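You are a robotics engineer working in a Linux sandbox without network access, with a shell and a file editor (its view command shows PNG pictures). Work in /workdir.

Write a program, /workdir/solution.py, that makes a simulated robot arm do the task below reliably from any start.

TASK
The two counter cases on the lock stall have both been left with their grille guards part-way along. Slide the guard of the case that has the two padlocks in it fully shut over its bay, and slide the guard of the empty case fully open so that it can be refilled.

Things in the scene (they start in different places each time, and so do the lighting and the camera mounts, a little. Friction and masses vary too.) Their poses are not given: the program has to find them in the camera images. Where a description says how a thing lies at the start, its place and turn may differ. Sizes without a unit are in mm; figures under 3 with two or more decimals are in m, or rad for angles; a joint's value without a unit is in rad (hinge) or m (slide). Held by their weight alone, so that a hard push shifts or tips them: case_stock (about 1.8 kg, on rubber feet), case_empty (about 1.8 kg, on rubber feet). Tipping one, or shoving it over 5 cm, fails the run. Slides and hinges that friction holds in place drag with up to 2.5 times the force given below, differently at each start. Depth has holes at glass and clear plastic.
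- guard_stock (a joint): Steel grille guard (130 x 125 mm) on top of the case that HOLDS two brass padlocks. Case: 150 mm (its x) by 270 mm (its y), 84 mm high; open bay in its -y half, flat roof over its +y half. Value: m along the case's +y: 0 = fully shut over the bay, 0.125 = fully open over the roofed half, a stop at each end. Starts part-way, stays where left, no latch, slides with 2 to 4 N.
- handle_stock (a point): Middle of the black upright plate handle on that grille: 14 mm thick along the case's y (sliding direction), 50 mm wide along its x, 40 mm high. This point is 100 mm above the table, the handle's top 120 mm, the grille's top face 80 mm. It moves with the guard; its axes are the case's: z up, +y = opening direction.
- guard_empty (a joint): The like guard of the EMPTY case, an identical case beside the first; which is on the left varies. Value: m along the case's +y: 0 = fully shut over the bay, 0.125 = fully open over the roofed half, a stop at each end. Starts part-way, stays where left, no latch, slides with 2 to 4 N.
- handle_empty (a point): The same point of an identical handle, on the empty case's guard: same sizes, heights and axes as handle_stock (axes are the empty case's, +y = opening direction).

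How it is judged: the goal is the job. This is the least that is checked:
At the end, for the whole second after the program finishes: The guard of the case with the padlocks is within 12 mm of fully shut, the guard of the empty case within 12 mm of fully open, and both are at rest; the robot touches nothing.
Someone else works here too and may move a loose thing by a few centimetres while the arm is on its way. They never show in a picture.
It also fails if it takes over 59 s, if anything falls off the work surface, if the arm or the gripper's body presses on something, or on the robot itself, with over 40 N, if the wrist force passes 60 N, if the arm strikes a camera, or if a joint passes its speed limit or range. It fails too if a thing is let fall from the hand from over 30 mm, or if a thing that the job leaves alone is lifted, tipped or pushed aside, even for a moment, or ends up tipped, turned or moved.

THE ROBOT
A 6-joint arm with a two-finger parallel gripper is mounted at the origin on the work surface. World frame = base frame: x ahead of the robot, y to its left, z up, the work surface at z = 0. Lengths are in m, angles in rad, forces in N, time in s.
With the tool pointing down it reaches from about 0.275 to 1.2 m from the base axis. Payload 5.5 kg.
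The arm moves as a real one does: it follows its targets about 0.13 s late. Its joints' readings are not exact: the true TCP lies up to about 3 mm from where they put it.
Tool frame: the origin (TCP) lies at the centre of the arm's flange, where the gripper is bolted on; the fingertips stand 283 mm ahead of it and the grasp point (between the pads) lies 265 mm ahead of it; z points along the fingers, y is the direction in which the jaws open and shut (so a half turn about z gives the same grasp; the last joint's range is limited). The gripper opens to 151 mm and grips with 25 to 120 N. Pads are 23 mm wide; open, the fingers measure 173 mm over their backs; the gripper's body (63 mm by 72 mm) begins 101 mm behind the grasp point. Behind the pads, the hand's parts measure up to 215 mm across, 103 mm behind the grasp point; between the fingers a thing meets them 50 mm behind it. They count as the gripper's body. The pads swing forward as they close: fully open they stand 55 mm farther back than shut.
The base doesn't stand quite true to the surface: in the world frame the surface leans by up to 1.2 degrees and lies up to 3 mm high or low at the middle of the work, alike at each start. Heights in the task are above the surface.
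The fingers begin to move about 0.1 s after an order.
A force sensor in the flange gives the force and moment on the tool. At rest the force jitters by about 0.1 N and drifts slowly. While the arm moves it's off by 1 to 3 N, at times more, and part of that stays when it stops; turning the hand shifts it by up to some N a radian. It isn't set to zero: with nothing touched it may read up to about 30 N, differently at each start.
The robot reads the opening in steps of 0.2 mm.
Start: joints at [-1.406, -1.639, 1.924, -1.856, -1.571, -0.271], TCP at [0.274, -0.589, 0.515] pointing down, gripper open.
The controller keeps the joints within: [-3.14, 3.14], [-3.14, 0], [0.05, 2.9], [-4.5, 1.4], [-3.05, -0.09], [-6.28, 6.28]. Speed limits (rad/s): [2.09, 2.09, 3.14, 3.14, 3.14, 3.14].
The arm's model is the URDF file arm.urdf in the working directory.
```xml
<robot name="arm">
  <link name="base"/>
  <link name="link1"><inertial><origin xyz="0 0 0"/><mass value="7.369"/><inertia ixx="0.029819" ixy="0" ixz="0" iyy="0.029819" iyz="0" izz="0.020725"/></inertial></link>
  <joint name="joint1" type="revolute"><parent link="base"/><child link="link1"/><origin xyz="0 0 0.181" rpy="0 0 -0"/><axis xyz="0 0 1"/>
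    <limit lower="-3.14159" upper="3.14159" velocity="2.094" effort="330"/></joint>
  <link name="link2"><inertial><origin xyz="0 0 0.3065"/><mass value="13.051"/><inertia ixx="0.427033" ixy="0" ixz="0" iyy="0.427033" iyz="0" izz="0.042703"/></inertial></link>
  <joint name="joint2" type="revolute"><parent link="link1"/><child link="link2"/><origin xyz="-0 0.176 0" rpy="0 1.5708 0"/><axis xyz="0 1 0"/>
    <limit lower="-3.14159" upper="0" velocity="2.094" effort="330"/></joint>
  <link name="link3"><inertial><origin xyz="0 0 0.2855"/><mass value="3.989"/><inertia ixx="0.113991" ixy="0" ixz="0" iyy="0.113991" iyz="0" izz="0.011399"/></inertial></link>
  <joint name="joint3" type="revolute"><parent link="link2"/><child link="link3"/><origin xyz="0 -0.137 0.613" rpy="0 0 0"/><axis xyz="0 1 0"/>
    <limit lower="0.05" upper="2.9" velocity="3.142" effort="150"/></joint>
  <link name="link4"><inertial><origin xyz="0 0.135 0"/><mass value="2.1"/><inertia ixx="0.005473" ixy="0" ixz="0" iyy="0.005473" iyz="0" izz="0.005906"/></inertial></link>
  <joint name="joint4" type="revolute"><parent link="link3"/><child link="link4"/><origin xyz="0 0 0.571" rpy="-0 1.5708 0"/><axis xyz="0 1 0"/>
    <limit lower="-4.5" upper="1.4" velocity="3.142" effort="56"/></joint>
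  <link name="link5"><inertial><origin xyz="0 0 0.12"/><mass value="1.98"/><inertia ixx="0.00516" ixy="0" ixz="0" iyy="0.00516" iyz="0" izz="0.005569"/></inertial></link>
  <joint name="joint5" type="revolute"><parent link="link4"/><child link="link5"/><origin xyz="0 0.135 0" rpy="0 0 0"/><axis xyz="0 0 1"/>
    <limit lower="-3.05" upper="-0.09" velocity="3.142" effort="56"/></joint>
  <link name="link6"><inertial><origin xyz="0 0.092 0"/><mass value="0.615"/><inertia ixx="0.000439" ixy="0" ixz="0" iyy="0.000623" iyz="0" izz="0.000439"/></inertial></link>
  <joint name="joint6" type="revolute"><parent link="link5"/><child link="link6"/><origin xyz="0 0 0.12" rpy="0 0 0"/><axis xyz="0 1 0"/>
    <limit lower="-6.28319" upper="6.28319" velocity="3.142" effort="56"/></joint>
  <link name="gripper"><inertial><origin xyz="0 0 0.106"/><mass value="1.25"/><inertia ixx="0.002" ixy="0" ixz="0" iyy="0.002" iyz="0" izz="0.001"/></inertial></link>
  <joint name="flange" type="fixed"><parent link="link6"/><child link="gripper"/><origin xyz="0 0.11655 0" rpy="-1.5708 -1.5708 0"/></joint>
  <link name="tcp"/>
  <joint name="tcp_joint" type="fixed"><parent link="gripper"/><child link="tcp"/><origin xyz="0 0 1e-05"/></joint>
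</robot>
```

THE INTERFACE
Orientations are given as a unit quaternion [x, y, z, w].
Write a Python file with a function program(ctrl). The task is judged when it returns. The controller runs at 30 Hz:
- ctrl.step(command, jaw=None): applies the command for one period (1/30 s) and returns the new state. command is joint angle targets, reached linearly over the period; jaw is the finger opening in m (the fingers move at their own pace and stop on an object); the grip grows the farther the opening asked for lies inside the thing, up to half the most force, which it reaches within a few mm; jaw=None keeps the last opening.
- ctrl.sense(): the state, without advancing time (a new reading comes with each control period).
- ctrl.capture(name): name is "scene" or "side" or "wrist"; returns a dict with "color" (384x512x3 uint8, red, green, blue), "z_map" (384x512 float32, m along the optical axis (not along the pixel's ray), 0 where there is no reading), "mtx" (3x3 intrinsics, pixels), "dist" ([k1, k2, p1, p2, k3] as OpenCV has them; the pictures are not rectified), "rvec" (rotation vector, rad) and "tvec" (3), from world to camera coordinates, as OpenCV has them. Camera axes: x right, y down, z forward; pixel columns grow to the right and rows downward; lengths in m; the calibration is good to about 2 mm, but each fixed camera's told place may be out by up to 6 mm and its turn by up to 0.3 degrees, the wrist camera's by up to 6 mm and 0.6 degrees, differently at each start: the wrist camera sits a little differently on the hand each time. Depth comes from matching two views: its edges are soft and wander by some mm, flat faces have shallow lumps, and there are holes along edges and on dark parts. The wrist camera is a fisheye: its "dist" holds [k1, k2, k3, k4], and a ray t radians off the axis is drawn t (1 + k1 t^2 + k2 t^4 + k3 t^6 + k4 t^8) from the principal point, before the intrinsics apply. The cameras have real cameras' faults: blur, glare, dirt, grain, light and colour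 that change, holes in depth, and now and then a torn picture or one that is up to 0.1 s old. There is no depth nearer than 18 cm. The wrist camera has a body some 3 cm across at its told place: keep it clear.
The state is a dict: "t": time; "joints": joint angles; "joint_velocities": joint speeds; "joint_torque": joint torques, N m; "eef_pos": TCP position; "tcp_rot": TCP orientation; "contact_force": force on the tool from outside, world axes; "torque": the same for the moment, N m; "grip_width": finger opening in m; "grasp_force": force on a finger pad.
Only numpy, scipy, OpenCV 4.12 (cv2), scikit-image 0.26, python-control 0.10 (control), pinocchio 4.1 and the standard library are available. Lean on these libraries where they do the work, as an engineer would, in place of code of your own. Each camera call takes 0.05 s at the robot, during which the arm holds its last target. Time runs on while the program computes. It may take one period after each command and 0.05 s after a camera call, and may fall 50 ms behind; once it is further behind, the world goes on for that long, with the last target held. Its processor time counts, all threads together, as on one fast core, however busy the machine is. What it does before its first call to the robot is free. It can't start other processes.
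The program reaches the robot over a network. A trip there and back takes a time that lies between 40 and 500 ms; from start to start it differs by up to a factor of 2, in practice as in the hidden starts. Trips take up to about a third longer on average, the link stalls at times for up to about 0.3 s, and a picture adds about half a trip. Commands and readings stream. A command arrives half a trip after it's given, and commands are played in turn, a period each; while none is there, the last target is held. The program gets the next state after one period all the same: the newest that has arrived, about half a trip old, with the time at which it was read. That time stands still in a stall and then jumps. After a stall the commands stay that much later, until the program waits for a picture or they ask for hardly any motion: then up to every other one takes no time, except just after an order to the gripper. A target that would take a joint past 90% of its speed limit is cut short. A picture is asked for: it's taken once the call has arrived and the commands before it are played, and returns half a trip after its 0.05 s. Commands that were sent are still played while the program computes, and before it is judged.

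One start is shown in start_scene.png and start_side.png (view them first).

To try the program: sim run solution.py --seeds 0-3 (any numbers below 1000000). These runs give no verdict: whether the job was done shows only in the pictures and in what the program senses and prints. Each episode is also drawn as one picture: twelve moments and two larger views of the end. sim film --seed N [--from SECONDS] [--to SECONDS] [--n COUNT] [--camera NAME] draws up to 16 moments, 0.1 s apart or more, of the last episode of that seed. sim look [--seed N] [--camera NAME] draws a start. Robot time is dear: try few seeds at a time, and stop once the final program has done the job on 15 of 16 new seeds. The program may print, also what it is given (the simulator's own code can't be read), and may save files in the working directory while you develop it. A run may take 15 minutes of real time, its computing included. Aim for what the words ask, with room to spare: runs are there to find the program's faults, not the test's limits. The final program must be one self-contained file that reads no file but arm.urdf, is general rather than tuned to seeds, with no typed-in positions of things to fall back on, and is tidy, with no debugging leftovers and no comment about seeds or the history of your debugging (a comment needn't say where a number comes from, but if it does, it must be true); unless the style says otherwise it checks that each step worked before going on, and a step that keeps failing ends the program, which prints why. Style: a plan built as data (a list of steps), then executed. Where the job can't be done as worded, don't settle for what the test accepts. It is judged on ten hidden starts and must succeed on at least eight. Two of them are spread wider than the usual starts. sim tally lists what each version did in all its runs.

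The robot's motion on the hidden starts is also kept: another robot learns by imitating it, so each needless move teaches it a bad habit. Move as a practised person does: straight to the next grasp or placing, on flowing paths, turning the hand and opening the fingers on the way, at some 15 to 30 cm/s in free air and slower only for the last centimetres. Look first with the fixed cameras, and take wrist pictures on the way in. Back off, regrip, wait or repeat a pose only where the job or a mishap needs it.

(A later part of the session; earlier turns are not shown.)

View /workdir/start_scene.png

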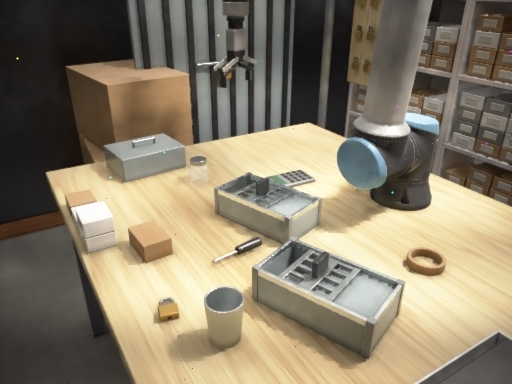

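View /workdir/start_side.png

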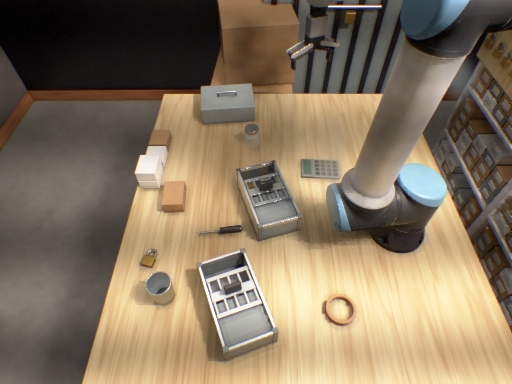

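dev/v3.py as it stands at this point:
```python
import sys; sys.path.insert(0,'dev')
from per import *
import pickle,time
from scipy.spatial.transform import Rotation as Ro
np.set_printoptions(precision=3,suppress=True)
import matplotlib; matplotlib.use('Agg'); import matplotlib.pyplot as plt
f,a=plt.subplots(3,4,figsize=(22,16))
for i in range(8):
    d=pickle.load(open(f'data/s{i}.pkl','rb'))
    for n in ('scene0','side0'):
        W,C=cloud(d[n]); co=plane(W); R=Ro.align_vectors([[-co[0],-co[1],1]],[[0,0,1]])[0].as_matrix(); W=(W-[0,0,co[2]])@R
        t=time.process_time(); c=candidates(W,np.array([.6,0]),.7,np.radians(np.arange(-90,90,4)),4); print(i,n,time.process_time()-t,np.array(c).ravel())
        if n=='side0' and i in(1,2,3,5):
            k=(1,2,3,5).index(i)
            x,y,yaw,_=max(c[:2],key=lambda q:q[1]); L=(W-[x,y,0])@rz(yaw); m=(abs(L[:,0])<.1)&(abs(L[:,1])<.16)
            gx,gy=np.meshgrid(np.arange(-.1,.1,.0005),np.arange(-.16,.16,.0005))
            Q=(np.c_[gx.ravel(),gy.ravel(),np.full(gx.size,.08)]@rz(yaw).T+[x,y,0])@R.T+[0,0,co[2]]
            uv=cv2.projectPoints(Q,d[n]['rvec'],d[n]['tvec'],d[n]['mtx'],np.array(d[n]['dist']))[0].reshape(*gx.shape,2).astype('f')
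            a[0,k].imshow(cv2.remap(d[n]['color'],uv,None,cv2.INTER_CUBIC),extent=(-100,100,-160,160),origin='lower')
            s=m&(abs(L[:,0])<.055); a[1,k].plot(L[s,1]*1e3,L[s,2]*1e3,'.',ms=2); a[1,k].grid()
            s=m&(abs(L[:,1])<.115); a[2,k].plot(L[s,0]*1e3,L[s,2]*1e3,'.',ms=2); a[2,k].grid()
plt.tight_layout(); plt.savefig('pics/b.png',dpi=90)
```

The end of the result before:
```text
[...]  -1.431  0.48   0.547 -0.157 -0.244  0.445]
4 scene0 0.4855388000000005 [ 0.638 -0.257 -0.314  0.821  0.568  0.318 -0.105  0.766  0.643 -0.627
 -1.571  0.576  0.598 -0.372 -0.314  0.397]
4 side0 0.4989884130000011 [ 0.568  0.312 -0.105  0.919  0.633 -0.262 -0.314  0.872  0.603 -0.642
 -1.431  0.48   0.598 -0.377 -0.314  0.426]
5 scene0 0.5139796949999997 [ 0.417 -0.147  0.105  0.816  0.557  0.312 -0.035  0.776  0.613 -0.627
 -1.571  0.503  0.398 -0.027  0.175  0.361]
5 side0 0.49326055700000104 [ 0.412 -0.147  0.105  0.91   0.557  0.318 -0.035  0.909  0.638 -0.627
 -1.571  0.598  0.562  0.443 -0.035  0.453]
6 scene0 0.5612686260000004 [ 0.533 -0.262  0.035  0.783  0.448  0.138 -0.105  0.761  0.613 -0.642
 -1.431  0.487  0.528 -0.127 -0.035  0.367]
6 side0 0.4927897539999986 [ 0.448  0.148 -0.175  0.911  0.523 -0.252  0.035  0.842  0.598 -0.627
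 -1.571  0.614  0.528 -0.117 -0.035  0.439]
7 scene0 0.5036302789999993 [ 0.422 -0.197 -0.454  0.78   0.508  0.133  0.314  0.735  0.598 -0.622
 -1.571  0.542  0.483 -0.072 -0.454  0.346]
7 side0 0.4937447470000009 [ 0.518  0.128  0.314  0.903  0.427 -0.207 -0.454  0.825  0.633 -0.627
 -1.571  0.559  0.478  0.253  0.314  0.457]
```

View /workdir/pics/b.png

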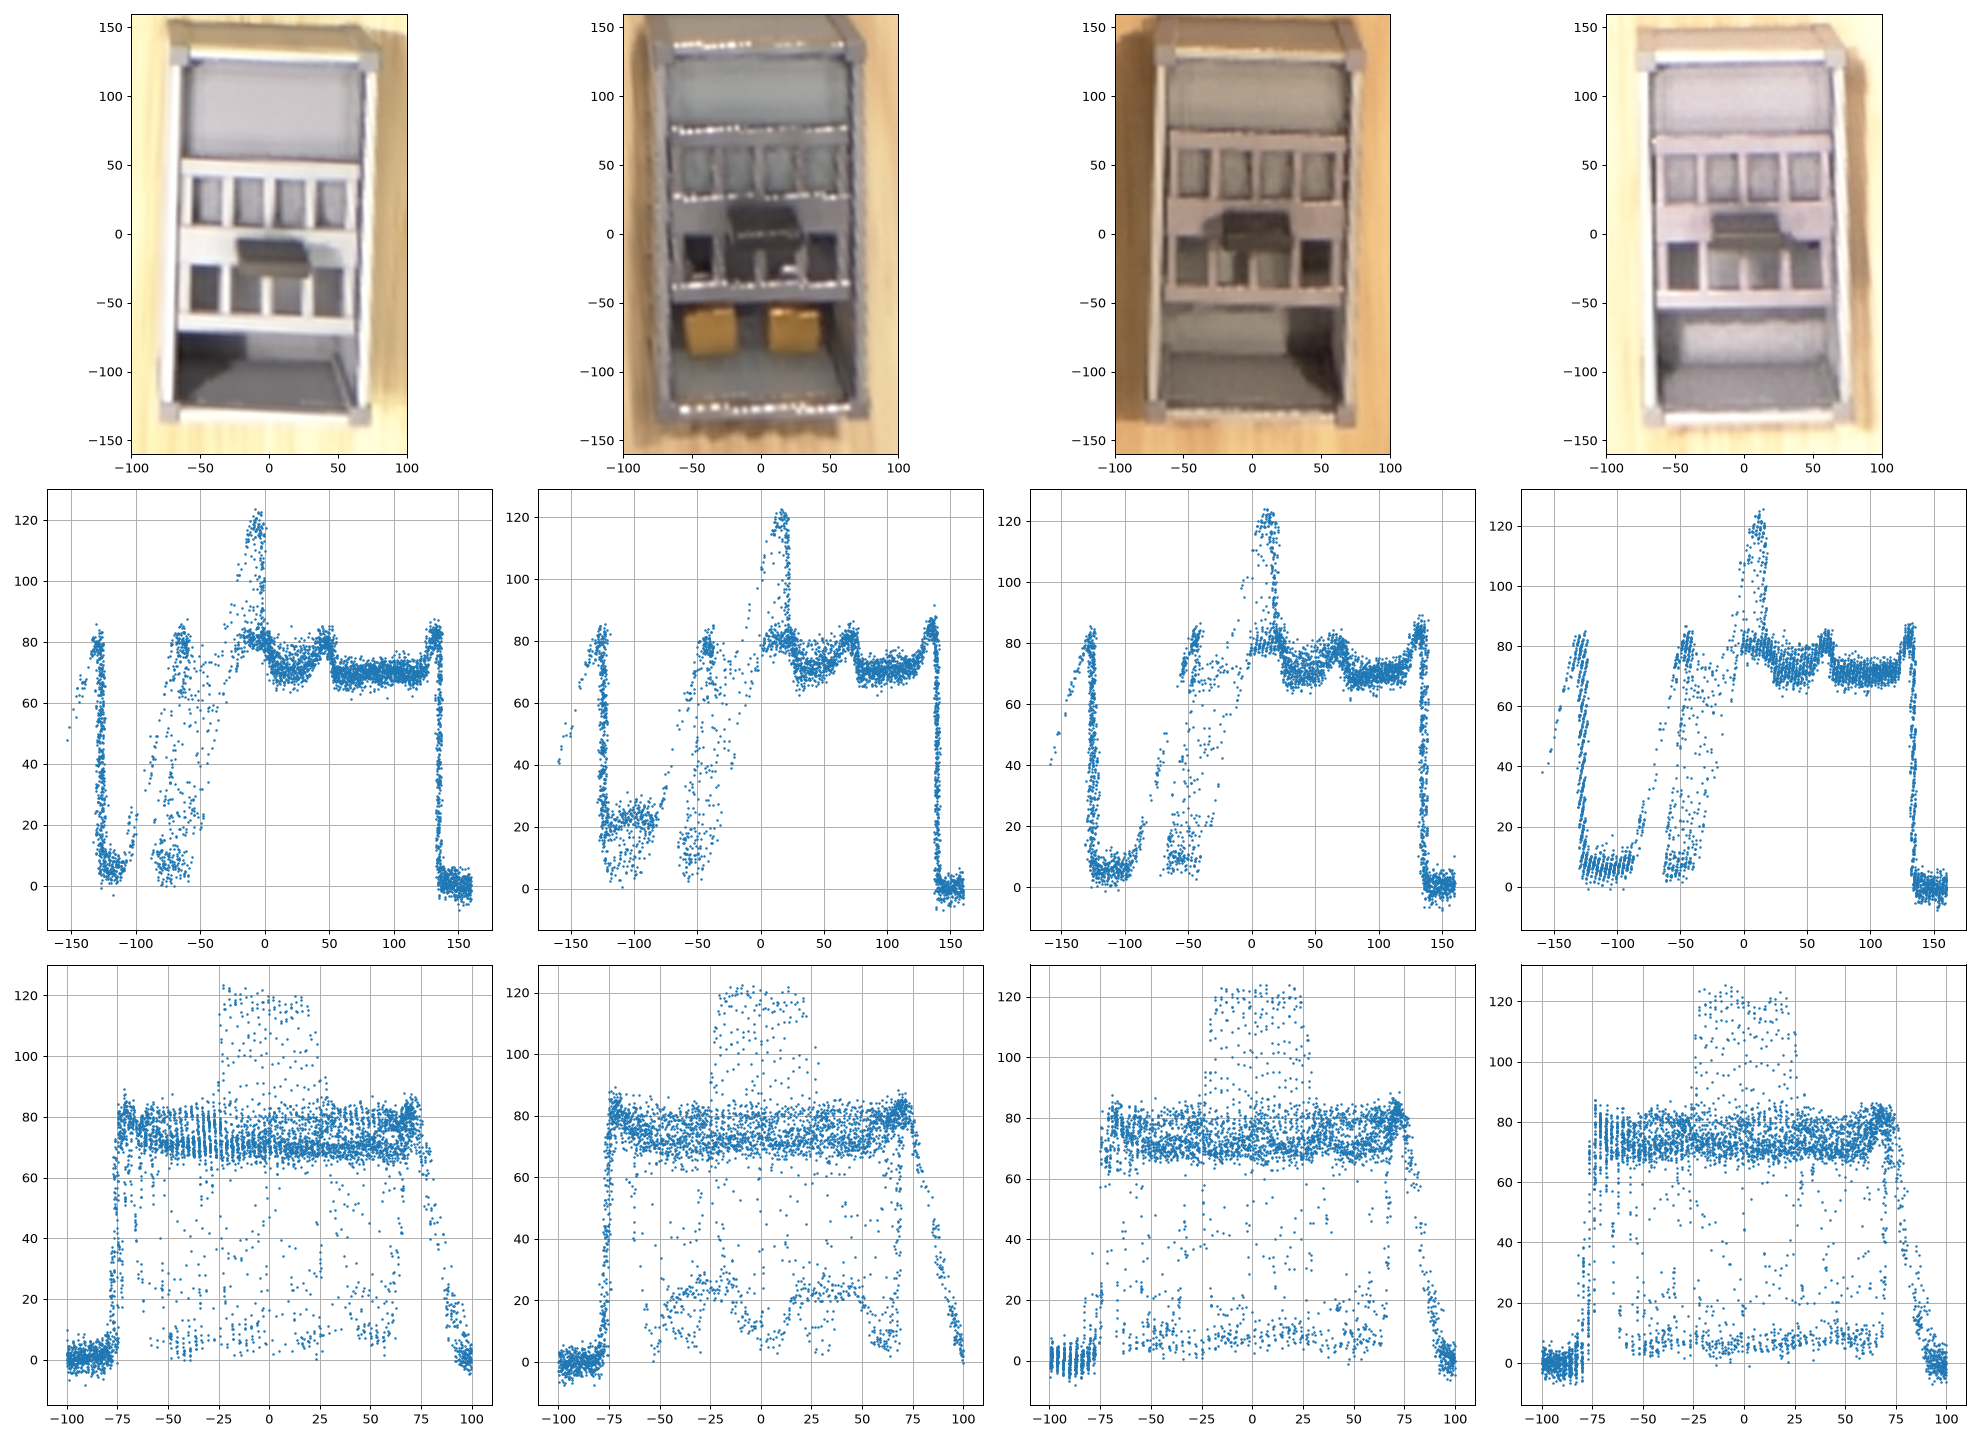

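```bash
cd /workdir; cat > solution.py <<'E'
"""Shut the guard of the case that holds the padlocks and open the guard of the empty case.

The fixed cameras find both cases.  A plan (a list of steps) is then built and executed: for
each case approach, grasp the handle, slide it until its stop is felt, release.  Poses are kept
in the table frame, which is the world frame levelled to the work surface.
"""
from collections import Counter, namedtuple
from dataclasses import dataclass, field

import cv2
import numpy as np
import pinocchio as pin
from scipy.interpolate import BPoly
from scipy.spatial.transform import Rotation

# The cases (m).
HALF_WIDTH, HALF_LENGTH, RIM_TOP = 0.075, 0.135, 0.084
WALL, FLOOR_TOP, ROOF_TOP, GRILLE_TOP = 0.008, 0.006, 0.070, 0.080
HANDLE_THICKNESS, HANDLE_WIDTH, HANDLE_TOP = 0.014, 0.050, 0.120
SHUT, OPEN = 0.0, 0.125

# Vision.
CELL = 0.006                # m, grid of the outline search
MIN_AGREEMENT = 0.6         # share of a case's pixels that must lie on the fitted model
MIN_BRASS = 1.0e-4          # m^2 of brass in a bay that shows it is stocked

# Hand and motion (m, s, N).
PERIOD = 1 / 30
FINGER_LENGTH = 0.283
LOOK_HEIGHT, GRIP_HEIGHT, CLEAR_HEIGHT = 0.155, 0.093, 0.175    # of the fingertips
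JAW_OPEN, JAW_GRIP = 0.060, 0.011
FREE_SPEED, NEAR_SPEED, CREEP_SPEED = 0.27, 0.12, 0.006
TURN_SPEED = 1.2            # rad/s
RAMP_TIME = 0.45
CREEP_LEAD = 0.003          # the slide has slowed to a creep this far before the expected stop
STOP_WINDOW = 0.009         # the stop must be felt within this of where it was expected
STOP_FORCE = 5.0            # rise over the guard's drag that marks the stop
BUMP_FORCE = 20.0
MAX_FAILURES = 3


class StepFailed(Exception):
    """A step's check did not pass."""


def turn(yaw):
    return pin.rpy.rpyToMatrix(0.0, 0.0, float(yaw))


# ------------------------------------------------------------------------------- case model

def box(x, y, size_x, size_y, bottom, top):
    return [[x - size_x / 2, y - size_y / 2, bottom], [x + size_x / 2, y + size_y / 2, top]]


BODY = np.array(
    [box(0, 0, 2 * HALF_WIDTH, 2 * HALF_LENGTH, 0, FLOOR_TOP),
     box(0, HALF_LENGTH / 2, 2 * HALF_WIDTH, HALF_LENGTH, 0, ROOF_TOP)]
    + [box(s * (HALF_WIDTH - WALL / 2), 0, WALL, 2 * HALF_LENGTH, 0, RIM_TOP) for s in (-1, 1)]
    + [box(0, s * (HALF_LENGTH - WALL / 2), 2 * HALF_WIDTH, WALL, 0, RIM_TOP) for s in (-1, 1)])
GUARD = np.array(
    [box(0, 0, HANDLE_WIDTH, HANDLE_THICKNESS, GRILLE_TOP, HANDLE_TOP)]
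    + [box(0, y, 0.130, width, 0.074, GRILLE_TOP)
       for y, width in ((-0.0555, 0.014), (0, 0.026), (0.0555, 0.014))]
    + [box(x, 0, 0.008, 0.125, 0.074, GRILLE_TOP) for x in (-0.061, -0.030, 0, 0.030, 0.061)])


class Pose(namedtuple("Pose", "x y z yaw guard")):
    """Where a case stands and how far its guard is open."""

    @property
    def centre(self):
        return np.array(self[:3])

    @property
    def axis(self):
        return turn(self.yaw)[:, 1]

    def local(self, points):
        return (points - self.centre) @ turn(self.yaw)

    def over_handle(self, height):
        return self.centre + self.axis * (self.guard - OPEN / 2) + [0, 0, height]


@dataclass(eq=False)
class Case:
    name: str
    pose: Pose
    brass: float = 0.0      # largest area of brass seen in its bay


Fit = namedtuple("Fit", "pose agreement")


# ----------------------------------------------------------------------------------- vision

class View:
    """One picture, with its rays and points in the table frame."""

    _rays = {}

    def __init__(self, picture, table):
        self.color, self.depth = picture["color"], picture["z_map"]
        world_to_camera = pin.SE3(Rotation.from_rotvec(np.ravel(picture["rvec"])).as_matrix(),
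                                  np.ravel(picture["tvec"]))
        camera = (world_to_camera * table).inverse()
        rays = self._camera_rays(picture)
        self.focal = picture["mtx"][0][0]
        self.origin = camera.translation.copy()
        self.rays = cv2.transform(rays, camera.rotation)
        self.points = self.rays * self.depth[..., None] + self.origin.astype(np.float32)
        self.usable = np.hypot(rays[..., 0], rays[..., 1]) < 2.5
        self.valid = self.usable & (self.depth > 0)

    @classmethod
    def _camera_rays(cls, picture):
        """The ray of each pixel, scaled to unit depth."""
        mtx, dist = np.asarray(picture["mtx"], float), np.asarray(picture["dist"], float)
        key = mtx.tobytes() + dist.tobytes()
        if key not in cls._rays:
            rows, cols = picture["z_map"].shape
            pixels = np.dstack(np.meshgrid(range(cols), range(rows))).astype(np.float32)
            undistort = cv2.fisheye.undistortPoints if dist.size == 4 else cv2.undistortPoints
            xy = undistort(pixels.reshape(-1, 1, 2), mtx, dist).reshape(rows, cols, 2)
            cls._rays[key] = np.dstack([xy, np.ones((rows, cols), np.float32)])
        return cls._rays[key]

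    def hide_hand(self, tip, yaw):
        """Leave out the pixels that show the fingers or anything higher than a handle."""
        height = self.points[..., 2]
        across = np.abs(self.points[..., :2] @ turn(yaw)[:2, 0] - tip @ turn(yaw)[:, 0])
        hand = (height > HANDLE_TOP + 0.02) | ((across < 0.03) & (height > tip[2]))
        hand = cv2.dilate((hand & self.valid).astype(np.uint8), np.ones((5, 5), np.uint8))
        self.usable &= hand == 0
        self.valid &= hand == 0


def find_surface(picture):
    """The work surface in the world frame, as (a, b, c) of z = a x + b y + c."""
    view = View(picture, pin.SE3.Identity())
    points = view.points[::3, ::3][view.valid[::3, ::3]]
    points = points[np.hypot(points[:, 0], points[:, 1]) < 1.1]
    terms = np.c_[points[:, :2], np.ones(len(points))]
    plane = np.zeros(3)
    for band in (0.03, 0.012, 0.006, 0.004):
        near = np.abs(terms @ plane - points[:, 2]) < band
        plane = np.linalg.lstsq(terms[near], points[near, 2], rcond=None)[0]
    return plane


def table_frame(plane):
    tilt = Rotation.from_rotvec([plane[1], -plane[0], 0]).as_matrix()
    return pin.SE3(tilt, np.array([0, 0, plane[2]]))


def find_outlines(view, centre, radius, yaws, count):
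    """The best places (x, y, yaw) for a case's rim among the points at about rim height."""
    points = view.points[view.valid & (np.abs(view.points[..., 2] - RIM_TOP) < 0.024)][:, :2]
    points = points[np.linalg.norm(points - centre, axis=1) < radius]
    if len(points) == 0:
        return []
    corner = points.min(axis=0)
    cells = np.round((points - corner) / CELL).astype(int)
    grid = np.zeros(cells.max(axis=0) + 1, np.float32)
    grid[tuple(cells.T)] = 1
    grid = cv2.morphologyEx(grid, cv2.MORPH_CLOSE, np.ones((3, 3), np.uint8))

    span = int(0.18 / CELL)
    offsets = np.dstack(np.mgrid[-span:span + 1, -span:span + 1]) * CELL
    scores = []
    for yaw in yaws:
        outside = (np.abs(offsets @ turn(yaw)[:2, :2]) - [HALF_WIDTH, HALF_LENGTH]).max(axis=2)
        rim, around = (outside > -0.012) & (outside < 0), (outside > 0.005) & (outside < 0.02)
        kernel = np.float32(rim / rim.sum() - around / around.sum())
        scores.append(cv2.filter2D(grid, -1, kernel, borderType=cv2.BORDER_CONSTANT))
    scores = np.array(scores)
    best, found = scores.max(axis=0), []
    for _ in range(count):
        i, j = np.unravel_index(best.argmax(), best.shape)
        found.append((*(corner + CELL * np.array([i, j])), yaws[scores[:, i, j].argmax()]))
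        cv2.circle(best, (int(j), int(i)), int(HALF_LENGTH / CELL), -1, cv2.FILLED)
    return found


class Patch:
    """The part of a view around one case, to be compared with the model's depth."""

    def __init__(self, view, pose):
        local = np.abs(pose.local(view.points[::4, ::4]))
        near = view.valid[::4, ::4] & (local < [HALF_WIDTH + 0.03, HALF_LENGTH + 0.03, 0.14]).all(2)
        col, row, width, height = 4 * np.array(cv2.boundingRect(near.astype(np.uint8)))
        crop = np.s_[max(row - 6, 0):row + height + 6, max(col - 6, 0):col + width + 6]
        self.origin, self.focal = view.origin, view.focal
        self.rays, self.points, self.depth = view.rays[crop], view.points[crop], view.depth[crop]
        self.color, self.usable, self.valid = view.color[crop], view.usable[crop], view.valid[crop]

    def render(self, pose):
        """The depth that a case at this pose would give, and the pixels that it covers."""
        origin = pose.local(self.origin)
        rays = np.float32(turn(pose.yaw).T) @ self.rays.reshape(-1, 3).T
        slowness = 1 / np.where(rays == 0, np.float32(1e-9), rays)
        boxes = np.float32(np.vstack([BODY, GUARD + [0, pose.guard - OPEN / 2, 0]]) - origin)
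        table = np.abs(np.float32(origin[2]) * slowness[2])
        depth = table
        for low, high in boxes:
            a, b = low[:, None] * slowness, high[:, None] * slowness
            enter, leave = np.minimum(a, b).max(axis=0), np.maximum(a, b).min(axis=0)
            depth = np.where(enter < np.minimum(leave, depth), enter, depth)
        return depth.reshape(self.depth.shape), (depth < table).reshape(self.depth.shape)

    def agreement(self, pose):
        depth, covered = self.render(pose)
        seen = covered & self.valid
        close = np.abs(depth - self.depth) < 0.004 + 0.006 * depth
        return np.sum(close & seen) / max(seen.sum(), 0.3 * covered.sum(), 1)

    def fit(self, x, y, yaws):
        """Fit the model, starting from an outline and the ways round that it may stand."""
        starts = [self._first_guess(Pose(x, y, 0.0, yaw, OPEN / 2)) for yaw in yaws]
        pose = self._refine(min(starts, key=self._cost))
        return Fit(pose, self.agreement(pose))

    def _cost(self, pose):
        return np.minimum(np.abs(self.render(pose)[0] - self.depth), 0.04)[self.valid].sum()

    def _first_guess(self, pose):
        return min((pose._replace(guard=g) for g in np.linspace(SHUT, OPEN, 14)), key=self._cost)

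    def _residual(self, values):
        soft = cv2.GaussianBlur(self.render(Pose(*values))[0], (0, 0), 0.7)
        return cv2.GaussianBlur((soft - self.depth) * self.valid, (0, 0), 1.0)[self.valid]

    def _refine(self, pose):
        """Reweighted Gauss-Newton, with differences wide enough to step over the pixel grid."""
        values, steps = np.array(pose), np.array([0.002, 0.002, 0.002, 0.02, 0.002])
        for _ in range(2):
            slopes = np.array([self._residual(values + d) - self._residual(values - d)
                               for d in np.diag(steps)]).T / 2
            noise = np.hypot(0.003, np.hypot(slopes[:, 0], slopes[:, 1]))
            for _ in range(4):
                residual = self._residual(values)
                weight = 1 / np.hypot(noise, residual / 2)
                values = values - steps * np.linalg.lstsq(
                    slopes * weight[:, None], residual * weight, rcond=None)[0]
        return Pose(*values)

    def brass_area(self, pose):
        """Area low in the bay that is much yellower than the case's own grey."""
        depth, covered = self.render(pose)
        hits = pose.local(self.origin + self.rays * depth[..., None])
        inside = (np.abs(hits[..., :2]) < [HALF_WIDTH - WALL / 2, HALF_LENGTH - WALL / 2]).all(2)
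        inside &= self.usable & (cv2.erode(np.uint8(covered), np.ones((5, 5), np.uint8)) > 0)
        top, bay = inside & (hits[..., 2] > 0.06), inside & (hits[..., 2] < 0.04)
        if not top.any():
            return 0.0
        color = cv2.GaussianBlur(np.float32(self.color), (0, 0), 0.8)
        grey = np.median(color[top], axis=0) + 1
        red, green, blue = np.moveaxis(color * (grey.mean() / grey), 2, 0)
        brass = bay & (red > 1.4 * blue + 12) & (green > 1.2 * blue + 6)
        return float(np.sum((depth[brass] / self.focal) ** 2))


def find_cases(view):
    """Every case in a fixed camera's view, the most convincing first."""
    outlines = find_outlines(view, np.zeros(2), 1.1, np.radians(np.arange(-90, 90, 6)), 3)
    fits = [Patch(view, Pose(x, y, 0, yaw, 0)).fit(x, y, (yaw, yaw + np.pi))
            for x, y, yaw in outlines]
    return sorted((f for f in fits if f.agreement > MIN_AGREEMENT), key=lambda f: -f.agreement)


def find_again(view, pose):
    """The case last seen at this pose, even if it has been moved since; None if not in view."""
    yaws = pose.yaw + np.radians(np.arange(-24, 25, 4))
    for x, y, yaw in find_outlines(view, pose.centre[:2], 0.24, yaws, 1):
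        fit = Patch(view, Pose(x, y, 0, yaw, 0)).fit(x, y, (yaw,))
        if fit.agreement > MIN_AGREEMENT:
            return fit
    return None


# ----------------------------------------------------------------------------------- motion

def progress(cruise_time):
    """Share of a move that is done after each period: steady speed between smooth ramps."""
    speed = np.convolve(np.ones(int(cruise_time / PERIOD) + 1),
                        np.hanning(round(RAMP_TIME / PERIOD) + 2)[1:-1])
    return np.cumsum(speed) / speed.sum()


class Arm:
    """Moves the fingertips in the table frame, with the hand square to the table."""

    def __init__(self, ctrl):
        self.model = pin.buildModelFromUrdf("arm.urdf")
        self.data = self.model.createData()
        self.tcp = self.model.getFrameId("tcp")
        self.ctrl = ctrl
        self.state = ctrl.sense()
        self.joints = np.array(self.state["joints"])
        self.set_table(pin.SE3.Identity())

    def set_table(self, table):
        self.table = table
        self.tip, self.yaw = self.sensed()

    def sensed(self):
        """Measured fingertip position and heading of the tool's x axis."""
        tool = self.table.actInv(pin.SE3(Rotation.from_quat(self.state["tcp_rot"]).as_matrix(),
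                                         np.array(self.state["eef_pos"])))
        return (tool.act(np.array([0, 0, FINGER_LENGTH])),
                np.arctan2(tool.rotation[1, 0], tool.rotation[0, 0]))

    @property
    def force(self):
        return self.table.rotation.T @ self.state["contact_force"]

    def command(self, tip, yaw, jaw=None):
        goal = self.table * pin.SE3(turn(yaw) @ np.diag([1.0, -1, -1]), tip + [0, 0, FINGER_LENGTH])
        joints = self.joints
        for _ in range(10):
            jacobian = pin.computeFrameJacobian(self.model, self.data, joints, self.tcp)
            pin.framesForwardKinematics(self.model, self.data, joints)
            error = pin.log6(self.data.oMf[self.tcp].actInv(goal)).vector
            if np.linalg.norm(error) < 1e-6:
                break
            joints = np.clip(joints + np.linalg.solve(jacobian, error),
                             self.model.lowerPositionLimit, self.model.upperPositionLimit)
        else:
            raise StepFailed("the pose is out of reach")
        self.joints, self.tip, self.yaw = joints, tip, yaw
        self.state = self.ctrl.step(joints, jaw=jaw)

    def glide(self, controls, yaw, speed, jaw=None):
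        """Follow the Bezier curve from here through the control points; stop at a bump."""
        curve = BPoly(np.array([self.tip, *controls])[:, None], [0, 1])
        knots = np.linspace(0, 1, 200)
        length = np.r_[0, np.cumsum(np.linalg.norm(np.diff(curve(knots), axis=0), axis=1))]
        first_yaw, free_force = self.yaw, self.force
        for share in progress(max(length[-1] / speed, abs(yaw - first_yaw) / TURN_SPEED)):
            self.command(curve(np.interp(share * length[-1], length, knots)),
                         first_yaw + share * (yaw - first_yaw), jaw)
            if self.force[2] - free_force[2] > BUMP_FORCE / 2:
                raise StepFailed("the fingers came down on something")

    def set_jaw(self, opening, done, timeout=2.0):
        """Hold still while the fingers move; true once done(state) holds."""
        for _ in range(int(timeout / PERIOD)):
            self.command(self.tip, self.yaw, opening)
            if done(self.state):
                return True
        return False


def up(height):
    return np.array([0, 0, height])


def nearest_half_turn(yaw, reference):
    return reference + (yaw - reference + np.pi / 2) % np.pi - np.pi / 2


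# ------------------------------------------------------------------------------------ steps

Step = namedtuple("Step", "action case", defaults=[None])


@dataclass
class Job:
    """What is known about the stall, and the steps that work on it.

    A step raises StepFailed if its check fails, and may return further steps to do next.
    """
    arm: Arm
    cases: list = field(default_factory=list)
    free_force: np.ndarray = None       # force reading just before the handle was gripped

    def goal(self, case):
        stocked = case.brass > MIN_BRASS and case is max(self.cases, key=lambda c: c.brass)
        return SHUT if stocked else OPEN

    def look(self, camera):
        picture = self.arm.ctrl.capture(camera)
        self.arm.state = self.arm.ctrl.sense()
        table = self.arm.table if camera == "wrist" else table_frame(find_surface(picture))
        view = View(picture, table)
        view.hide_hand(*self.arm.sensed())
        return view

    def measure(self, case):
        """Bring a case's pose and contents up to date from a wrist picture."""
        for _ in range(3):
            view = self.look("wrist")
            fit = find_again(view, case.pose)
            if fit:
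                case.pose = fit.pose
                case.brass = max(case.brass, Patch(view, fit.pose).brass_area(fit.pose))
                return
        raise StepFailed("the wrist camera does not see the case")

    def survey(self, _):
        """Find the surface and both cases with the fixed cameras, and plan the work."""
        pictures = [self.arm.ctrl.capture(name) for name in ("side", "scene")]
        planes = [find_surface(picture) for picture in pictures]
        self.arm.set_table(table_frame(np.mean(planes, axis=0)))
        for picture, plane in zip(pictures, planes):
            view = View(picture, table_frame(plane))
            view.hide_hand(*self.arm.sensed())
            for pose, _ in find_cases(view):
                if all(np.linalg.norm(pose.centre - c.pose.centre) > HALF_LENGTH for c in self.cases):
                    self.cases.append(Case("", pose, Patch(view, pose).brass_area(pose)))
                if len(self.cases) == 2:
                    self.cases.sort(key=lambda c: c.pose.y)
                    self.cases[0].name, self.cases[1].name = "right case", "left case"
                    return self.plan_for(self.cases)
        raise StepFailed(f"found {len(self.cases)} of the 2 cases")

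    def plan_for(self, cases):
        nearest_first = sorted(cases, key=lambda c: np.linalg.norm(c.pose.centre - self.arm.tip))
        return ([Step(action, case) for case in nearest_first for action in CASE_ACTIONS]
                + [Step(Job.withdraw), Step(Job.inspect)])

    def approach(self, case):
        """Sweep to just over the handle, the wrist camera facing away from the base, and look."""
        arm = self.arm
        middle = np.mean([c.pose.centre for c in self.cases], axis=0)
        yaw = nearest_half_turn(case.pose.yaw, np.arctan2(middle[1], middle[0]))
        target = case.pose.over_handle(LOOK_HEIGHT)
        rise = max(CLEAR_HEIGHT - arm.tip[2], 0)
        lift = [arm.tip + up(rise * share) for share in (0.8, 1.1, 1.4)] if rise else []
        arm.glide([*lift, target + up(0.04), target], yaw, FREE_SPEED, JAW_OPEN)
        self.measure(case)

    def grasp(self, case):
        """Lower the fingers round the handle, close them and check the hold."""
        arm = self.arm
        target = case.pose.over_handle(GRIP_HEIGHT)
        above = [target + up(height) for height in (0.055, 0.045, 0.035)]
        arm.glide([*above, target], nearest_half_turn(case.pose.yaw, arm.yaw), NEAR_SPEED)
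        self.free_force = arm.force
        if not arm.set_jaw(JAW_GRIP, lambda s: s["grip_width"] < HANDLE_THICKNESS + 0.006):
            raise StepFailed("the fingers closed on something too thick to be the handle")
        self.measure(case)
        if arm.state["grip_width"] < JAW_GRIP + 0.001:
            raise StepFailed("the fingers missed the handle")
        if abs(case.pose.local(arm.tip)[0]) > 0.015:
            raise StepFailed("the fingers hold only the edge of the handle")

    def slide(self, case):
        """Slide the guard to just short of its end, then creep on until the stop is felt."""
        arm, goal = self.arm, self.goal(case)
        sign = 1 if goal == OPEN else -1
        direction, distance = sign * case.pose.axis, sign * (goal - case.pose.guard)
        start = arm.tip
        shares = progress(max(distance, 0) / NEAR_SPEED)
        creep = CREEP_SPEED * PERIOD
        quick = max(distance - CREEP_LEAD - creep * len(shares), 0)
        drag, travel, count = [], 0.0, 0
        while travel < distance + STOP_WINDOW + CREEP_LEAD:
            travel = quick * shares[min(count, len(shares) - 1)] + creep * (count + 1)
            count += 1
            arm.command(start + direction * travel, arm.yaw)
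            done = (arm.sensed()[0] - start) @ direction
            resistance = (self.free_force - arm.force) @ direction
            if done < distance - STOP_WINDOW:
                if resistance > 1.5 * BUMP_FORCE:
                    raise StepFailed("the guard jammed before its end")
                if done > 0.005:
                    drag.append(resistance)
            elif resistance > (np.median(drag) if drag else BUMP_FORCE / 2) + STOP_FORCE:
                arm.command(start + direction * done, arm.yaw)
                print(f"{case.name}: stop felt after {done * 1e3:.1f} mm, "
                      f"expected {distance * 1e3:.1f} mm")
                return
        raise StepFailed("no stop was felt at the end of the slide")

    def release(self, _):
        if not self.arm.set_jaw(JAW_OPEN, lambda s: s["grip_width"] > HANDLE_THICKNESS + 0.003):
            raise StepFailed("the fingers did not open")

    def withdraw(self, _):
        arm = self.arm
        if arm.tip[2] < CLEAR_HEIGHT:
            arm.glide([np.r_[arm.tip[:2], CLEAR_HEIGHT]], arm.yaw, FREE_SPEED, JAW_OPEN)

    def inspect(self, _):
        """Check that each guard is at its end, and plan again for any that is not."""
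        if max(c.brass for c in self.cases) <= MIN_BRASS:
            raise StepFailed("no padlocks were seen in either case")
        unconfirmed = list(self.cases)
        for camera in ("wrist", "side", "scene"):
            view = self.look(camera)
            for case in list(unconfirmed):
                fit = find_again(view, case.pose)
                if fit and abs(fit.pose.guard - self.goal(case)) < 0.006:
                    print(f"{case.name}: guard seen at {fit.pose.guard * 1e3:.1f} mm")
                    unconfirmed.remove(case)
            if not unconfirmed:
                return None
        raise StepFailed("a guard is not at its end")


CASE_ACTIONS = (Job.approach, Job.grasp, Job.slide, Job.release)


def program(ctrl):
    job = Job(Arm(ctrl))
    plan, failures = [Step(Job.survey)], Counter()
    while plan:
        step = plan.pop(0)
        try:
            plan = (step.action(job, step.case) or []) + plan
        except StepFailed as reason:
            failures[step] += 1
            print(f"{step.action.__name__} failed: {reason}")
            job.release(None)
            job.withdraw(None)
            return
E
cat > dev/wrap.py <<'E'

import pickle as _pk, time as _tm
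_program=program
class _Log:
    def __init__(s,c): s.c=c; s.L=[]; s.P=[]; s.E=[]; s.t=0
    def sense(s): r=s.c.sense(); s.t=r['t']; return r
    def step(s,q,jaw=None):
        r=s.c.step(q,jaw=jaw); s.t=r['t']; s.L.append((np.array(q),jaw,r)); return r
    def capture(s,n):
        p=s.c.capture(n); s.P.append((n,p,s.c.sense())); return p
def program(ctrl):
    g=globals(); c=_Log(ctrl)
    fa,fc,ba=find_again,find_cases,Patch.brass_area
    def fmt(f): return 'None' if not f else 'x%.1f y%.1f z%.1f yaw%.1f g%.1f ag%.2f'%(*(f.pose.centre*1e3),np.degrees(f.pose.yaw),f.pose.guard*1e3,f.agreement)
    def fa2(v,p):
        t=_tm.process_time(); f=fa(v,p); print('  t%.2f'%c.t,c.P[-1][0],fmt(f),'cpu%.2f'%(_tm.process_time()-t)); c.E.append((len(c.P)-1,tuple(p),f and tuple(f.pose))); return f
    def fc2(v):
        r=list(fc(v)); print('  survey',' | '.join(map(fmt,r))); return r
    def ba2(s,p):
        r=ba(s,p); print('     brass %.0f'%(r*1e6)); return r
    g['find_again'],g['find_cases'],Patch.brass_area=fa2,fc2,ba2
    try: _program(c)
    finally:
        f='data/run_%d.pkl'%_tm.time_ns(); _pk.dump((c.L,c.P,c.E),open(f,'wb')); print('LOG',f)
E
cat > dev/go.sh <<'E'
#!/bin/bash
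cd /workdir; cat solution.py dev/wrap.py > dev/logged.py
sim run dev/logged.py --seeds $1 | tee dev/out.txt | grep -v LOG
awk '/^seed/{s=$2; sub(":","",s)} /LOG/{system("mv "$2" data/r"s".pkl")}' dev/out.txt
E
chmod +x dev/go.sh
cat > dev/t1.py <<'E'
import sys; sys.path.insert(0,'.')
import solution as S, pickle, time, numpy as np
S.MIN_AGREEMENT=0
def fmt(f): return 'x%.1f y%.1f z%.1f yaw%.1f g%.1f ag%.2f'%(*(f.pose.centre*1e3),np.degrees(f.pose.yaw),f.pose.guard*1e3,f.agreement)
for i in range(8):
    d=pickle.load(open(f'data/s{i}.pkl','rb'))
    for n in ('side0','side1','scene0'):
        t=time.process_time()
        v=S.View(d[n],S.table_frame(S.find_surface(d[n]))); r=sorted(S.find_cases(v),key=lambda f:-f.pose.y)
        print(i,n[:5],'%.2f'%(time.process_time()-t),' | '.join(fmt(f)+' b%.0f'%(1e6*S.Patch(v,f.pose).brass_area(f.pose)) for f in r))
E
OMP_NUM_THREADS=1 python dev/t1.py
```

```text
0 side0 0.31 x517.4 y115.2 z-0.1 yaw-23.2 g66.1 ag0.85 b1980 | x652.1 y-252.9 z-0.0 yaw-16.7 g57.4 ag0.89 b0 | x605.4 y-642.1 z0.8 yaw94.3 g3.6 ag0.55 b0
0 side1 0.29 x517.9 y115.7 z-0.1 yaw-23.2 g65.9 ag0.86 b1990 | x652.0 y-252.9 z-0.1 yaw-17.5 g57.6 ag0.88 b0 | x600.7 y-642.1 z2.2 yaw-84.8 g29.6 ag0.59 b609
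0 scene 0.37 x518.8 y109.8 z0.1 yaw-22.8 g66.4 ag0.92 b57 | x653.5 y-261.1 z0.2 yaw-17.0 g58.3 ag0.87 b0 | x600.2 y-650.5 z1.2 yaw95.5 g5.6 ag0.70 b0
1 side0 0.26 x627.0 y302.6 z-0.1 yaw0.4 g52.8 ag0.88 b0 | x458.0 y-324.4 z0.4 yaw6.3 g61.3 ag0.86 b109 | x574.7 y-624.5 z1.3 yaw10.4 g22.3 ag0.33 b0
1 side1 0.27 x627.1 y302.4 z-0.0 yaw0.5 g52.8 ag0.89 b0 | x458.3 y-323.9 z0.4 yaw6.5 g60.1 ag0.88 b145 | x573.6 y-621.1 z1.2 yaw10.8 g25.4 ag0.33 b0
1 scene 0.40 x632.4 y304.2 z0.0 yaw0.5 g53.5 ag0.96 b0 | x465.1 y-322.7 z-0.0 yaw6.4 g59.8 ag0.91 b0 | x673.8 y-700.8 z0.5 yaw185.4 g25.3 ag0.63 b0
2 side0 0.27 x627.5 y221.4 z0.5 yaw-1.6 g71.1 ag0.84 b2712 | x536.7 y-270.4 z-0.2 yaw-35.1 g61.4 ag0.91 b0 | x587.3 y-639.0 z2.1 yaw1.7 g39.5 ag0.35 b0
2 side1 0.27 x627.0 y221.5 z0.8 yaw-1.4 g71.3 ag0.84 b2710 | x537.0 y-270.0 z0.1 yaw-35.6 g61.0 ag0.90 b0 | x612.0 y-652.4 z1.4 yaw98.5 g-0.8 ag0.52 b0
2 scene 0.40 x617.9 y223.7 z-0.1 yaw-1.2 g72.7 ag0.95 b149 | x528.9 y-263.5 z-0.1 yaw-35.6 g60.7 ag0.84 b0 | x602.1 y-641.4 z1.8 yaw96.6 g6.4 ag0.66 b0
3 side0 0.26 x544.0 y258.4 z-0.1 yaw-3.6 g71.6 ag0.88 b0 | x512.2 y-275.2 z-0.2 yaw-17.7 g70.8 ag0.90 b17 | x635.0 y-643.5 z2.5 yaw96.3 g31.5 ag0.62 b562
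3 side1 0.27 x544.2 y258.0 z0.1 yaw-3.6 g71.4 ag0.87 b0 | x512.0 y-275.1 z-0.0 yaw-17.9 g70.8 ag0.89 b34 | x634.9 y-643.6 z2.5 yaw95.9 g25.4 ag0.60 b539
3 scene 0.37 x540.9 y256.3 z0.1 yaw-3.6 g72.1 ag0.95 b0 | x511.9 y-277.6 z-0.1 yaw-17.7 g70.2 ag0.84 b0 | x606.5 y-649.1 z0.5 yaw-84.3 g54.1 ag0.63 b0
4 side0 0.27 x565.9 y314.4 z0.2 yaw-4.7 g81.9 ag0.83 b4067 | x633.3 y-260.1 z0.1 yaw-16.3 g52.6 ag0.89 b0 | x631.7 y-645.9 z1.6 yaw94.9 g24.4 ag0.56 b67
4 side1 0.26 x565.5 y314.3 z0.2 yaw-4.6 g82.0 ag0.83 b3467 | x633.5 y-260.3 z0.0 yaw-16.5 g52.1 ag0.90 b0 | x631.4 y-645.7 z1.6 yaw95.3 g25.4 ag0.57 b201
4 scene 0.37 x566.6 y315.6 z-0.0 yaw-4.6 g82.3 ag0.95 b163 | x635.0 y-259.5 z0.0 yaw-17.3 g54.8 ag0.87 b0 | x614.0 y-646.0 z0.8 yaw-84.8 g109.7 ag0.56 b0
5 side0 0.25 x557.2 y316.6 z0.2 yaw-0.7 g71.9 ag0.87 b0 | x415.0 y-144.7 z0.2 yaw5.7 g64.0 ag0.87 b78 | x633.8 y-641.9 z0.2 yaw95.3 g36.5 ag0.57 b444
5 side1 0.29 x557.4 y316.3 z0.1 yaw-0.9 g71.5 ag0.86 b0 | x414.5 y-144.5 z0.2 yaw5.5 g63.8 ag0.88 b78 | x602.6 y-645.2 z0.9 yaw-83.9 g28.7 ag0.58 b656
5 scene 0.56 x560.9 y312.7 z0.1 yaw-0.8 g72.0 ag0.96 b0 | x417.6 y-150.7 z0.3 yaw6.1 g63.6 ag0.93 b0 | x610.5 y-651.0 z0.8 yaw96.2 g15.9 ag0.70 b0
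6 side0 0.32 x447.9 y151.4 z0.0 yaw-8.0 g53.5 ag0.85 b237 | x524.7 y-250.4 z-0.1 yaw2.1 g78.8 ag0.86 b0 | x604.4 y-639.0 z1.6 yaw-84.4 g26.1 ag0.59 b200
6 side1 0.33 x448.3 y151.4 z0.3 yaw-8.0 g53.7 ag0.86 b273 | x524.7 y-250.0 z-0.3 yaw2.0 g78.3 ag0.84 b0 | x603.3 y-639.5 z0.9 yaw-83.7 g26.2 ag0.58 b426
6 scene 0.46 x451.0 y141.1 z-0.1 yaw-7.6 g54.8 ag0.94 b0 | x530.1 y-261.6 z0.2 yaw3.2 g79.0 ag0.91 b0 | x613.5 y-651.9 z2.7 yaw96.1 g80.2 ag0.65 b0
7 side0 0.46 x515.8 y131.7 z0.3 yaw17.1 g70.3 ag0.87 b0 | x429.3 y-202.7 z0.3 yaw-24.7 g74.7 ag0.85 b830 | x630.6 y-643.3 z1.6 yaw-84.7 g4.9 ag0.58 b0
7 side1 0.45 x516.3 y131.5 z0.3 yaw17.2 g71.2 ag0.87 b0 | x429.5 y-202.4 z0.2 yaw-24.8 g74.1 ag0.86 b814 | x634.6 y-642.7 z1.6 yaw93.9 g24.4 ag0.58 b168
7 scene 0.53 x510.2 y132.7 z0.1 yaw17.0 g70.7 ag0.94 b0 | x422.8 y-200.5 z0.2 yaw-24.8 g75.8 ag0.68 b0 | x596.4 y-641.6 z0.8 yaw96.8 g8.6 ag0.63 b0
```

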